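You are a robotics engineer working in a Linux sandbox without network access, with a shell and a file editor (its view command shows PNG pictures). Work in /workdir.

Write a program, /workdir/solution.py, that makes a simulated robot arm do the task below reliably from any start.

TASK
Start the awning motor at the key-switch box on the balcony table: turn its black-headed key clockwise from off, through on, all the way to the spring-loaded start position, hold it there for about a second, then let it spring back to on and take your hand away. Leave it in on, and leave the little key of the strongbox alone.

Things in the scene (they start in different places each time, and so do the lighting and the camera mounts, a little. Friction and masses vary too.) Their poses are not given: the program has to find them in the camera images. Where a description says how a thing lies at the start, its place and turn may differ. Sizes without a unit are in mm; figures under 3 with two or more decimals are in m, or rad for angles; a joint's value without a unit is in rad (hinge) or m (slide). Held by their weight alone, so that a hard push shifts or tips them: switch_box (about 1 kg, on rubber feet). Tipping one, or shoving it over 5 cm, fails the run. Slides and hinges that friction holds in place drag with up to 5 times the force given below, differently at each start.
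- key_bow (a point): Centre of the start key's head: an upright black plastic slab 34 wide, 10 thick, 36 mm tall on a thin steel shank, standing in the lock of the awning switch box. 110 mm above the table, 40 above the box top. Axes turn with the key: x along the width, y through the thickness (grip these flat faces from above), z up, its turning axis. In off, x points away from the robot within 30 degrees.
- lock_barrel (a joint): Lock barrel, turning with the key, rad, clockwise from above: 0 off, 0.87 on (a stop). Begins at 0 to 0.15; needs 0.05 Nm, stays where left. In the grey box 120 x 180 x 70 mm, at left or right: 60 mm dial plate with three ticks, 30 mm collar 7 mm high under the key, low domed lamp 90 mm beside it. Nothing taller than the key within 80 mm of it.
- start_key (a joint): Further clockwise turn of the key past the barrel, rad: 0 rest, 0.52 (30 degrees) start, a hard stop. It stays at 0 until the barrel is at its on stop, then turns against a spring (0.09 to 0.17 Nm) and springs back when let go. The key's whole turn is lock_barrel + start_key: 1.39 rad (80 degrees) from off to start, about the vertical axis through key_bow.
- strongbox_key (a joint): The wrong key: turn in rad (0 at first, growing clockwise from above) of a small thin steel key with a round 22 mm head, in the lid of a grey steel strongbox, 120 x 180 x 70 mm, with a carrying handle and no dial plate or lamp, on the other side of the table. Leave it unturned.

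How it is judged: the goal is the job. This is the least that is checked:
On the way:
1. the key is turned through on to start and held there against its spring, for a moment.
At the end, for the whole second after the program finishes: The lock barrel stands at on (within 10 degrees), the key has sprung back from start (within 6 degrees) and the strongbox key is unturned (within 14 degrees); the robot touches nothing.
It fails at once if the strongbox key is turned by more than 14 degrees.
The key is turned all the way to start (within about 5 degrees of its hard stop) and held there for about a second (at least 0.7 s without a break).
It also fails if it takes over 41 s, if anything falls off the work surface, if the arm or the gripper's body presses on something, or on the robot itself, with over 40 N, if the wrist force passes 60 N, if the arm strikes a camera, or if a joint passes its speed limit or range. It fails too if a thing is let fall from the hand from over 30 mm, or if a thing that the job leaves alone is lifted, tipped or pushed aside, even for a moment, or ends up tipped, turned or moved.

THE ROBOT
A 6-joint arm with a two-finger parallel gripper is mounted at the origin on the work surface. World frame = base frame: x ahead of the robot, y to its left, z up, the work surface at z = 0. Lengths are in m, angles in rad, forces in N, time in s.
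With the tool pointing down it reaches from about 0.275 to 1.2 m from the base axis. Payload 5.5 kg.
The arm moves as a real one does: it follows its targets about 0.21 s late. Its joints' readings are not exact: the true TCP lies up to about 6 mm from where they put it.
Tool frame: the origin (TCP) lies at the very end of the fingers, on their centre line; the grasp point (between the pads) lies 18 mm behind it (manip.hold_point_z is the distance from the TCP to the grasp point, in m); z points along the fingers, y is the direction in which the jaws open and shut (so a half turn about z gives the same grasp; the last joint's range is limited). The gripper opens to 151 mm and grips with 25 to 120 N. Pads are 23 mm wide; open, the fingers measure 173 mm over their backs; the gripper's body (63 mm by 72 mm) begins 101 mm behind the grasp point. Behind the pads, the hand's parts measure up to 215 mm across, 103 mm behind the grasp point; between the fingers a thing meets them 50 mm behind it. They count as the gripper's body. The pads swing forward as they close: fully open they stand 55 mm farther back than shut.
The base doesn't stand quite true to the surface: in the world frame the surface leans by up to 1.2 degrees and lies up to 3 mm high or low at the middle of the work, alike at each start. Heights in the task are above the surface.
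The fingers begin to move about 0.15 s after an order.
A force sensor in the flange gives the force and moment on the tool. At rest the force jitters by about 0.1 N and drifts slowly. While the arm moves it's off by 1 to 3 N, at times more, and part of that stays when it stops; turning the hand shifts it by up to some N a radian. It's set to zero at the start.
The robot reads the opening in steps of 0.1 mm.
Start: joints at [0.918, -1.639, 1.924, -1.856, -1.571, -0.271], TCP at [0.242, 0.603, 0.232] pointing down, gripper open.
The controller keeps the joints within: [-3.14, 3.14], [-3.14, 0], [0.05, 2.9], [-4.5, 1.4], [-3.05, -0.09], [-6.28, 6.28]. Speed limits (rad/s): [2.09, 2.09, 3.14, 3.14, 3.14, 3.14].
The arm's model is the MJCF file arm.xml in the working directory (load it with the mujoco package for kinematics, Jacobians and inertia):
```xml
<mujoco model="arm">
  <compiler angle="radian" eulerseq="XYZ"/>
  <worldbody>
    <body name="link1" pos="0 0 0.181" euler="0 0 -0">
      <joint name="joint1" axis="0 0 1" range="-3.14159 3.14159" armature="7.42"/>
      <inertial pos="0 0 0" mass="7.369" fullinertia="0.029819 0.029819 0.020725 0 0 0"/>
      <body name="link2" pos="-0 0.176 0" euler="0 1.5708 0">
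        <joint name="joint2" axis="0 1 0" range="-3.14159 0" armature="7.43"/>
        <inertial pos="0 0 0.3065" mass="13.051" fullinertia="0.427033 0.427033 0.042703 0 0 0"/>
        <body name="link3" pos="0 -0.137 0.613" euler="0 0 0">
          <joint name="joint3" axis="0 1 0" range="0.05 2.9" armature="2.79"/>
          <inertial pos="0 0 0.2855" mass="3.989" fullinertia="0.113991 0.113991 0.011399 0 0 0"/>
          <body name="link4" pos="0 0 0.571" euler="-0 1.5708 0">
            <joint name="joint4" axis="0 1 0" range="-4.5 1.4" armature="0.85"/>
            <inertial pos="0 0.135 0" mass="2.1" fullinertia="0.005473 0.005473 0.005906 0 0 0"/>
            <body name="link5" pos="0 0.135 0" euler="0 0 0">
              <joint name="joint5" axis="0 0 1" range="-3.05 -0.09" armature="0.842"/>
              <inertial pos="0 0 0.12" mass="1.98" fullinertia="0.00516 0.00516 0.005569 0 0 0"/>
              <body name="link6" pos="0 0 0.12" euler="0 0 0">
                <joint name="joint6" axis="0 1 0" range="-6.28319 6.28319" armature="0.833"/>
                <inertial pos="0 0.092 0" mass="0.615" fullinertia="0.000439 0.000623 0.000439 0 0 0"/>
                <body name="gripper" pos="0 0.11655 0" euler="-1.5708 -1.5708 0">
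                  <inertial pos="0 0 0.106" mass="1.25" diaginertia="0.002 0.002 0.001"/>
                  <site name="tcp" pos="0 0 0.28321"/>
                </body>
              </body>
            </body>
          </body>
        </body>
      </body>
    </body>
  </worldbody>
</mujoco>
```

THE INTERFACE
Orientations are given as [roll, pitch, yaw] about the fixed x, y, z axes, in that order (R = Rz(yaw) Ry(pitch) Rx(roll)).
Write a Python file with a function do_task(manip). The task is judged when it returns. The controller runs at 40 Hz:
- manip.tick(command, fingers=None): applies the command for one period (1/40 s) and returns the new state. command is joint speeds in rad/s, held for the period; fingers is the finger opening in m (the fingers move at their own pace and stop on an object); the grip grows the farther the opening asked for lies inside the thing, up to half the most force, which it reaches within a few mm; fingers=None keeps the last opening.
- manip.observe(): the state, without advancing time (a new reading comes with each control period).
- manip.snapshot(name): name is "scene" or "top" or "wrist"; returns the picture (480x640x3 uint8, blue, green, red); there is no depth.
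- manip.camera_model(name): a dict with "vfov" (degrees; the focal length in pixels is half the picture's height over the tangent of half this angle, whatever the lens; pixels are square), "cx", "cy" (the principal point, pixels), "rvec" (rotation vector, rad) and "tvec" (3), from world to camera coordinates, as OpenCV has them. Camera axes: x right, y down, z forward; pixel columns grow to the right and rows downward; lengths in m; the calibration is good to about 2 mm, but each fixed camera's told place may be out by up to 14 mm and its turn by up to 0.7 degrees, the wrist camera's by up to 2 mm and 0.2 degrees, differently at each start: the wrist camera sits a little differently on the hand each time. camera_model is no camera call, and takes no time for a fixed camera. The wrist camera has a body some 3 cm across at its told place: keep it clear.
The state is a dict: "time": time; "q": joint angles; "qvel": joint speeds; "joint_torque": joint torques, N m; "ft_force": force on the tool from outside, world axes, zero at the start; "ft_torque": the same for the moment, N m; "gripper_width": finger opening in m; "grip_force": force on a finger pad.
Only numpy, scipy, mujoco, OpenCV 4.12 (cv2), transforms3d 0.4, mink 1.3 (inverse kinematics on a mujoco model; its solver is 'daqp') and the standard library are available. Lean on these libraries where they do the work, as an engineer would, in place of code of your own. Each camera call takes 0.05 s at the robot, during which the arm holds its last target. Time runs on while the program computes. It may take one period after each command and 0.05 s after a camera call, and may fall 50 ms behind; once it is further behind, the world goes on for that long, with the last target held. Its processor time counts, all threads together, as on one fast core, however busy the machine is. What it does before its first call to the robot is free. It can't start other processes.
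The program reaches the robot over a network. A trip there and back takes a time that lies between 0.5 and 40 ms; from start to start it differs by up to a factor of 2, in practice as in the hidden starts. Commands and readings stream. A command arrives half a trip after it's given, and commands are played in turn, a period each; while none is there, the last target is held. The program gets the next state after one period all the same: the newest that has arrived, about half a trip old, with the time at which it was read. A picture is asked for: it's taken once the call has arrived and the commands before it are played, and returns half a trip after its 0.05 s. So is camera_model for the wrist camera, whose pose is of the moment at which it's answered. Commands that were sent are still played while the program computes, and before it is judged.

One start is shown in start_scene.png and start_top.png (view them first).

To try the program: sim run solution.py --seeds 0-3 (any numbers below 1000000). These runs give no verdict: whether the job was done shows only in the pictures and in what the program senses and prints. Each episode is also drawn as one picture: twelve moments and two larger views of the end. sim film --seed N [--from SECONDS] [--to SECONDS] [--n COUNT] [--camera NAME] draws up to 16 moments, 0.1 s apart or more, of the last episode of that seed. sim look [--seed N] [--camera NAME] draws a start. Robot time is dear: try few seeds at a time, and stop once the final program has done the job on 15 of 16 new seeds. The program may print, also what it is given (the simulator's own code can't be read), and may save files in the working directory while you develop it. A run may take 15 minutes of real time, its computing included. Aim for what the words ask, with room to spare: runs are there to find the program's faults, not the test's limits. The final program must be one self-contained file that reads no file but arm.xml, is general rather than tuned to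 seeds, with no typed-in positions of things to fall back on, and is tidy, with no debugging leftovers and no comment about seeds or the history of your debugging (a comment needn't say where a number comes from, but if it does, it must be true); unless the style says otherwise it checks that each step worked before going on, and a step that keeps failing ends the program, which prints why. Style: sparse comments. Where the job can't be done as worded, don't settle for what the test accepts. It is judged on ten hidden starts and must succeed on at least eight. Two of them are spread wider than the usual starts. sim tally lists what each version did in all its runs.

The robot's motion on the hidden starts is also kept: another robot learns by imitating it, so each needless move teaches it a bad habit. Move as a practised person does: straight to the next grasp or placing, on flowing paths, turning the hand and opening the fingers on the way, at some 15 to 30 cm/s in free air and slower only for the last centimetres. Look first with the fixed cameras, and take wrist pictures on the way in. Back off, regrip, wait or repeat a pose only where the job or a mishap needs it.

View /workdir/start_scene.png

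View /workdir/start_top.png

```bash
cd /workdir; ls -la; sim --help; sim run --help; sim look --help; sim film --help; nproc
```

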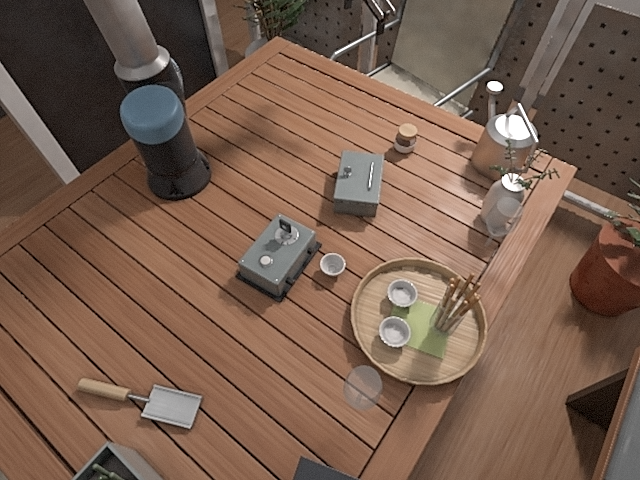

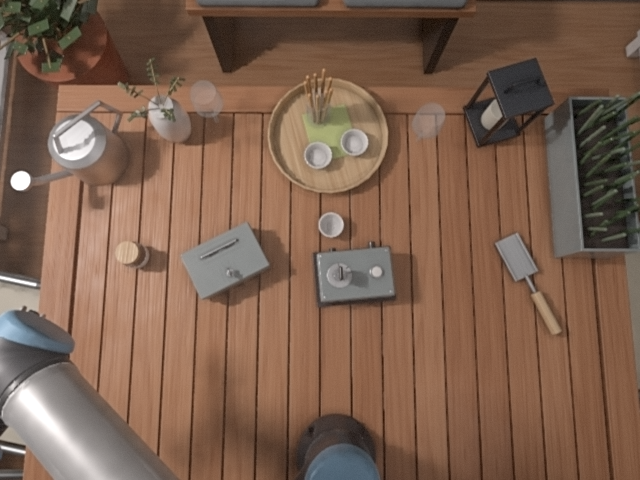

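```text
total 932
drwxr-xr-x  3 agent agent   4096 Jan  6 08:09 .
drwxr-xr-x 23 root  root    4096 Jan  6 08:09 ..
-rw-r--r--  1 agent agent   1917 Jan  1  1970 arm.xml
drwxr-xr-x  2 agent agent   4096 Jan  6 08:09 pics
-rw-r--r--  1 agent agent 525067 Jan  1  1970 start_scene.png
-rw-r--r--  1 agent agent 406406 Jan  1  1970 start_top.png
usage: sim [-h] {run,look,film,tally} ...

positional arguments:
  {run,look,film,tally}

options:
  -h, --help            show this help message and exit
usage: sim run [-h] [--seeds SEEDS] [--film] program

positional arguments:
  program

options:
  -h, --help     show this help message and exit
  --seeds SEEDS
  --film
usage: sim look [-h] [--seed SEED] [--camera CAMERA]

options:
  -h, --help       show this help message and exit
  --seed SEED
  --camera CAMERA
usage: sim film [-h] [--seed SEED] [--from START] [--to STOP] [--n N]
                [--camera CAMERA]

options:
  -h, --help       show this help message and exit
  --seed SEED
  --from START
  --to STOP
  --n N
  --camera CAMERA
4
```

```bash
cd /workdir; mkdir -p d; cat > grab.py <<'E'
import cv2, pickle, time, numpy as np
def do_task(m):
    o={'s':m.observe()}
    for n in ('top','scene','wrist'):
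        o[n]=(m.snapshot(n),m.camera_model(n))
        print(n,o[n][1])
    print(o['s'], m.hold_point_z, [a for a in dir(m) if a[0]!='_'])
    pickle.dump(o,open('d/g%d.pkl'%(time.time()*1000),'wb'))
E
sim run grab.py --seeds 0-3; ls d pics; sim look --seed 4 --camera top; sim tally
```

```text
seed 0: ran (1.48 s)
  peaks (forces smoothed over 0.04 s; joint_speed as a share of its limit): {'wrist_N': 0.04, 'joint_speed': 0.0}
  printed:
    top {'vfov': 52.56790619546861, 'cx': 318.27179029553315, 'cy': 243.0094181666286, 'rvec': array([ 2.13376437, -2.15925362,  0.18408364]), 'tvec': array([0.04125482, 0.53424713, 1.17295037])}
    scene {'vfov': 60.12972091089564, 'cx': 317.879304552141, 'cy': 235.91989111062324, 'rvec': array([ 2.46403521,  0.72644305, -0.23830782]), 'tvec': array([-0.45170452, -0.13978603,  1.25397294])}
    wrist {'vfov': 58.95631164535479, 'cx': 323.95994650320074, 'cy': 240.34465658597884, 'rvec': array([-2.76832524,  0.53475717,  0.08650395]), 'tvec': array([0.0122922 , 0.55141839, 0.66805   ])}
    {'time': 0.0, 'q': array([ 0.91799632, -1.63870179,  1.92420675, -1.85629871, -1.57080141,
           -0.2710094 ]), 'qvel': array([ 0.00120911, -0.00072526, -0.00202403, -0.00063295, -0.00120289,
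            0.00026736]), 'joint_torque': array([-4.21582344e-01, -3.90552388e+01, -4.73704284e+01, -4.55450995e+00,
           -1.25206536e-02,  3.08257705e-03]), 'ft_force': array([0., 0., 0.]), 'ft_torque': array([-4.22393036e-05, -5.94320496e-04,  3.59510649e-04]), 'grip_force': 0.0, 'gripper_width': 0.15074700000000002} 0.018 ['PlanningError', 'camera_model', 'hold_point_z', 'observe', 'snapshot', 'tick']
seed 1: ran (1.48 s)
  peaks (forces smoothed over 0.04 s; joint_speed as a share of its limit): {'wrist_N': 0.04, 'joint_speed': 0.0}
  printed:
    top {'vfov': 52.56790619546861, 'cx': 318.27179029553315, 'cy': 243.0094181666286, 'rvec': array([ 2.11623888, -2.15768665,  0.18238872]), 'tvec': array([0.06993048, 0.51963344, 1.1867594 ])}
    scene {'vfov': 60.12972091089564, 'cx': 317.879304552141, 'cy': 235.91989111062324, 'rvec': array([ 2.43097393,  0.70298785, -0.23315346]), 'tvec': array([-0.46561594, -0.13427037,  1.22580947])}
    wrist {'vfov': 58.95631164535479, 'cx': 323.95994650320074, 'cy': 240.34465658597884, 'rvec': array([-2.76832537,  0.53475729,  0.08650389]), 'tvec': array([0.01229085, 0.5514183 , 0.66805013])}
    {'time': 0.0, 'q': array([ 0.91800064, -1.63869783,  1.92420074, -1.85630301, -1.5708002 ,
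           -0.27099799]), 'qvel': array([-1.25474023e-04,  2.15533800e-04, -1.73938994e-03,  8.99480960e-05,
            2.51085554e-03,  1.95130034e-03]), 'joint_torque': array([-4.19873441e-01, -3.90655725e+01, -4.73665281e+01, -4.55333964e+00,
           -3.81246662e-03,  7.26892086e-03]), 'ft_force': array([0., 0., 0.]), 'ft_torque': array([0.00688851, 0.00459208, 0.00259567]), 'grip_force': 0.0, 'gripper_width': 0.15074700000000002} 0.018 ['PlanningError', 'camera_model', 'hold_point_z', 'observe', 'snapshot', 'tick']
seed 2: ran (1.48 s)
  peaks (forces smoothed over 0.04 s; joint_speed as a share of its limit): {'wrist_N': 0.04, 'joint_speed': 0.0}
  printed:
    top {'vfov': 52.56790619546861, 'cx': 318.27179029553315, 'cy': 243.0094181666286, 'rvec': array([ 2.16959874, -2.13426284,  0.21602491]), 'tvec': array([0.02890475, 0.54084421, 1.19970903])}
    scene {'vfov': 60.12972091089564, 'cx': 317.879304552141, 'cy': 235.91989111062324, 'rvec': array([ 2.46976369,  0.7355548 , -0.25177206]), 'tvec': array([-0.45656743, -0.1594143 ,  1.23981891])}
    wrist {'vfov': 58.95631164535479, 'cx': 323.95994650320074, 'cy': 240.34465658597884, 'rvec': array([-2.76832537,  0.53475729,  0.08650389]), 'tvec': array([0.01229039, 0.55141882, 0.66804999])}
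    {'time': 0.0, 'q': array([ 0.91800644, -1.63869769,  1.92420351, -1.85629912, -1.57080489,
           -0.27099453]), 'qvel': array([-0.00036614, -0.00098941,  0.00113591,  0.00086659,  0.00157572,
           -0.00115173]), 'joint_torque': array([-4.21554034e-01, -3.90725190e+01, -4.73707363e+01, -4.55466705e+00,
           -1.18055946e-02, -5.74615581e-03]), 'ft_force': array([0., 0., 0.]), 'ft_torque': array([-0.00010575,  0.00100075,  0.00075466]), 'grip_force': 0.0, 'gripper_width': 0.15074700000000002} 0.018 ['PlanningError', 'camera_model', 'hold_point_z', 'observe', 'snapshot', 'tick']
seed 3: ran (1.48 s)
  peaks (forces smoothed over 0.04 s; joint_speed as a share of its limit): {'wrist_N': 0.04, 'joint_speed': 0.0}
  printed:
    top {'vfov': 52.56790619546861, 'cx': 318.27179029553315, 'cy': 243.0094181666286, 'rvec': array([ 2.18351334, -2.13131044,  0.15051768]), 'tvec': array([0.04359296, 0.51284145, 1.21325014])}
    scene {'vfov': 60.12972091089564, 'cx': 317.879304552141, 'cy': 235.91989111062324, 'rvec': array([ 2.46615174,  0.74355309, -0.24544361]), 'tvec': array([-0.45278782, -0.1718348 ,  1.24695523])}
    wrist {'vfov': 58.95631164535479, 'cx': 323.95994650320074, 'cy': 240.34465658597884, 'rvec': array([-2.76832524,  0.53475717,  0.08650395]), 'tvec': array([0.01229175, 0.55141809, 0.66805015])}
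    {'time': 0.0, 'q': array([ 0.91800226, -1.63869846,  1.92419921, -1.85629961, -1.57079439,
           -0.27100026]), 'qvel': array([-6.83971611e-04,  8.39595663e-04,  1.19847673e-04,  1.25076232e-03,
            2.50614376e-05, -6.98512893e-04]), 'joint_torque': array([-4.28149702e-01, -3.90841897e+01, -4.73725117e+01, -4.54582597e+00,
           -8.08689808e-03, -1.19970641e-03]), 'ft_force': array([0., 0., 0.]), 'ft_torque': array([-0.00542294,  0.00084938,  0.00413405]), 'grip_force': 0.0, 'gripper_width': 0.15074700000000002} 0.018 ['PlanningError', 'camera_model', 'hold_point_z', 'observe', 'snapshot', 'tick']
4 run
d:
g1799222969045.pkl
g1799222969067.pkl
g1799222969096.pkl
g1799222969338.pkl

pics:
picture: /workdir/pics/look_1.png
version 1, grab.py: 4 runs, on seeds 0-3; peak wrist force 0 N, highest fall 0 mm, largest shift of a thing to be left alone 0 mm
The program as it stands hasn't run.
```

```bash
cd /workdir; for s in 5 6 7 8 9 10 11 12 13 14 15; do sim look --seed $s --camera top; done; ls pics; cat > t.py <<'E'
import pickle,glob,cv2,numpy as np,mujoco
fs=sorted(glob.glob('d/g*.pkl'))
D=[pickle.load(open(f,'rb')) for f in fs]
cv2.imwrite('m.png',np.vstack([np.hstack([d[n][0] for n in('top','scene','wrist')]) for d in D]))
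m=mujoco.MjModel.from_xml_path('arm.xml');dd=mujoco.MjData(m)
np.set_printoptions(precision=4,suppress=True)
for d in D:
  dd.qpos[:]=d['s']['q'];mujoco.mj_kinematics(m,dd);p=dd.site_xpos[0];Rt=dd.site_xmat[0].reshape(3,3)
  for n in('top','scene','wrist'):
    c=d[n][1];R=cv2.Rodrigues(c['rvec'])[0];C=-R.T@c['tvec'];print(n,C,R[2])
  print(p,Rt,Rt.T@(C-p),Rt.T@R.T)
print(cv2.imread('pics/look_1.png').shape)
E
python t.py
```

View /workdir/m.png

```text
picture: /workdir/pics/look_2.png
picture: /workdir/pics/look_3.png
picture: /workdir/pics/look_4.png
picture: /workdir/pics/look_5.png
picture: /workdir/pics/look_6.png
picture: /workdir/pics/look_7.png
picture: /workdir/pics/look_8.png
picture: /workdir/pics/look_9.png
picture: /workdir/pics/look_10.png
picture: /workdir/pics/look_11.png
picture: /workdir/pics/look_12.png
look_1.png
look_10.png
look_11.png
look_12.png
look_2.png
look_3.png
look_4.png
look_5.png
look_6.png
look_7.png
look_8.png
look_9.png
top [0.3488 0.0644 1.2693] [ 0.1307 -0.0068 -0.9914]
scene [ 0.8517 -0.4303  0.9375] [-0.3185  0.4511 -0.8337]
wrist [0.2623 0.6884 0.4559] [-0.1184 -0.2981 -0.9472]
[0.2422 0.6032 0.232 ] [[ 0.3726  0.928  -0.    ]
 [ 0.928  -0.3726 -0.    ]
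 [-0.      0.     -1.    ]] [ 0.0865 -0.0131 -0.2239] [[ 0.0003 -0.9472 -0.3207]
 [ 1.     -0.      0.0012]
 [-0.0011 -0.3208  0.9472]]
top [0.3367 0.0808 1.27  ] [ 0.1637 -0.0346 -0.9859]
scene [ 0.8499 -0.4167  0.9355] [-0.3208  0.4493 -0.8338]
wrist [0.2623 0.6884 0.4559] [-0.1184 -0.2981 -0.9472]
[0.2422 0.6032 0.232 ] [[ 0.3726  0.928   0.    ]
 [ 0.928  -0.3726 -0.    ]
 [-0.      0.     -1.    ]] [ 0.0865 -0.0131 -0.2239] [[ 0.0003 -0.9472 -0.3207]
 [ 1.     -0.      0.0012]
 [-0.0011 -0.3207  0.9472]]
top [0.3181 0.0675 1.256 ] [ 0.1649 -0.0062 -0.9863]
scene [ 0.8392 -0.4486  0.9121] [-0.3164  0.494  -0.8098]
wrist [0.2623 0.6884 0.4559] [-0.1184 -0.2981 -0.9472]
[0.2422 0.6032 0.232 ] [[ 0.3726  0.928   0.    ]
 [ 0.928  -0.3726 -0.    ]
 [-0.      0.     -1.    ]] [ 0.0865 -0.0131 -0.2239] [[ 0.0003 -0.9472 -0.3207]
 [ 1.     -0.      0.0012]
 [-0.0011 -0.3207  0.9472]]
top [0.3454 0.0537 1.2413] [ 0.1558 -0.0155 -0.9877]
scene [ 0.8333 -0.429   0.9579] [-0.3129  0.4607 -0.8306]
wrist [0.2623 0.6884 0.4559] [-0.1184 -0.2981 -0.9472]
[0.2422 0.6032 0.232 ] [[ 0.3726  0.928   0.    ]
 [ 0.928  -0.3726 -0.    ]
 [-0.      0.     -1.    ]] [ 0.0865 -0.0131 -0.2239] [[ 0.0003 -0.9472 -0.3207]
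 [ 1.     -0.      0.0012]
 [-0.0011 -0.3207  0.9472]]
(480, 640, 3)
```

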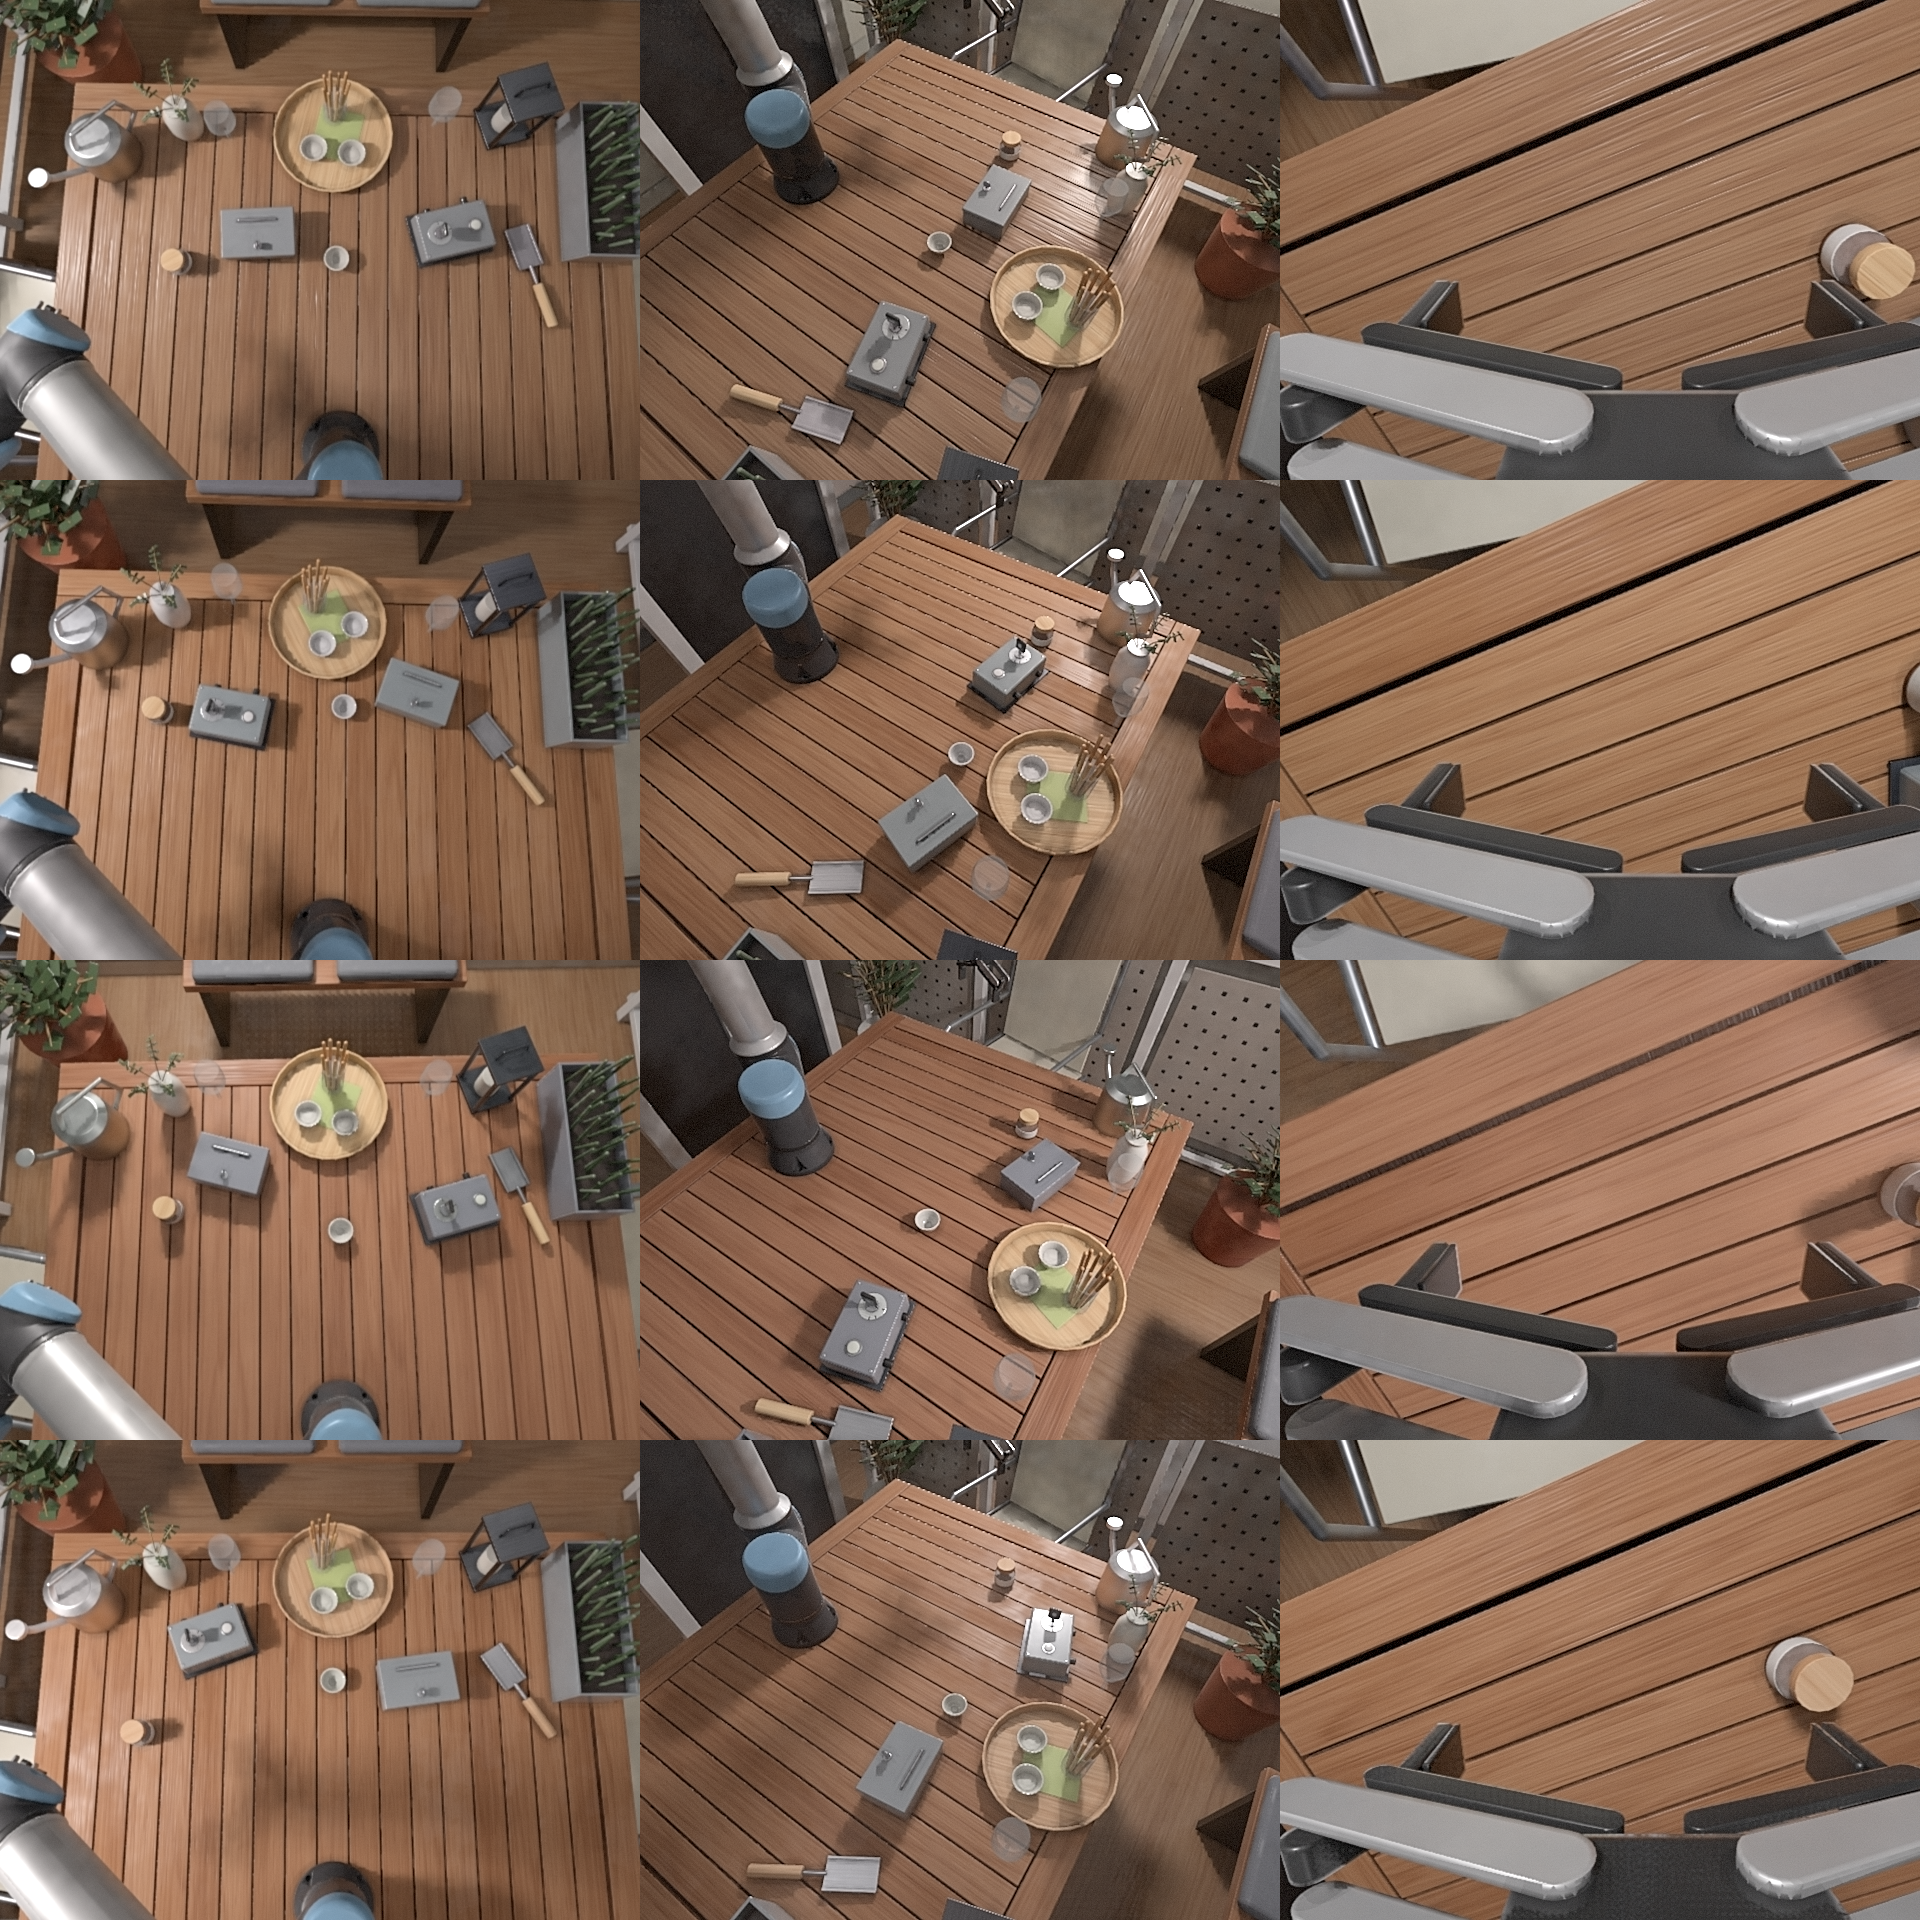

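```bash
cd /workdir; cat > t2.py <<'E'
import pickle,glob,cv2,numpy as np
I=[cv2.imread(f'pics/look_{i}.png')[60:340,100:600] for i in range(1,13)]
cv2.imwrite('m.png',np.vstack([np.hstack(I[i:i+3]) for i in range(0,12,3)]))
D=[pickle.load(open(f,'rb')) for f in sorted(glob.glob('d/g*.pkl'))]
T=[(452,232),(232,235),(456,248),(212,200)];S=[(250,350),(370,192),(227,372),(408,202)]
z=lambda im,c:cv2.resize(im[c[1]-60:c[1]+60,c[0]-60:c[0]+60],None,fx=4,fy=4,interpolation=cv2.INTER_CUBIC)
cv2.imwrite('m2.png',np.vstack([np.hstack([z(d['top'][0],c) for d,c in zip(D,T)]),np.hstack([z(d['scene'][0],c) for d,c in zip(D,S)])]))
E
python t2.py
```

View /workdir/m.png

View /workdir/m2.png

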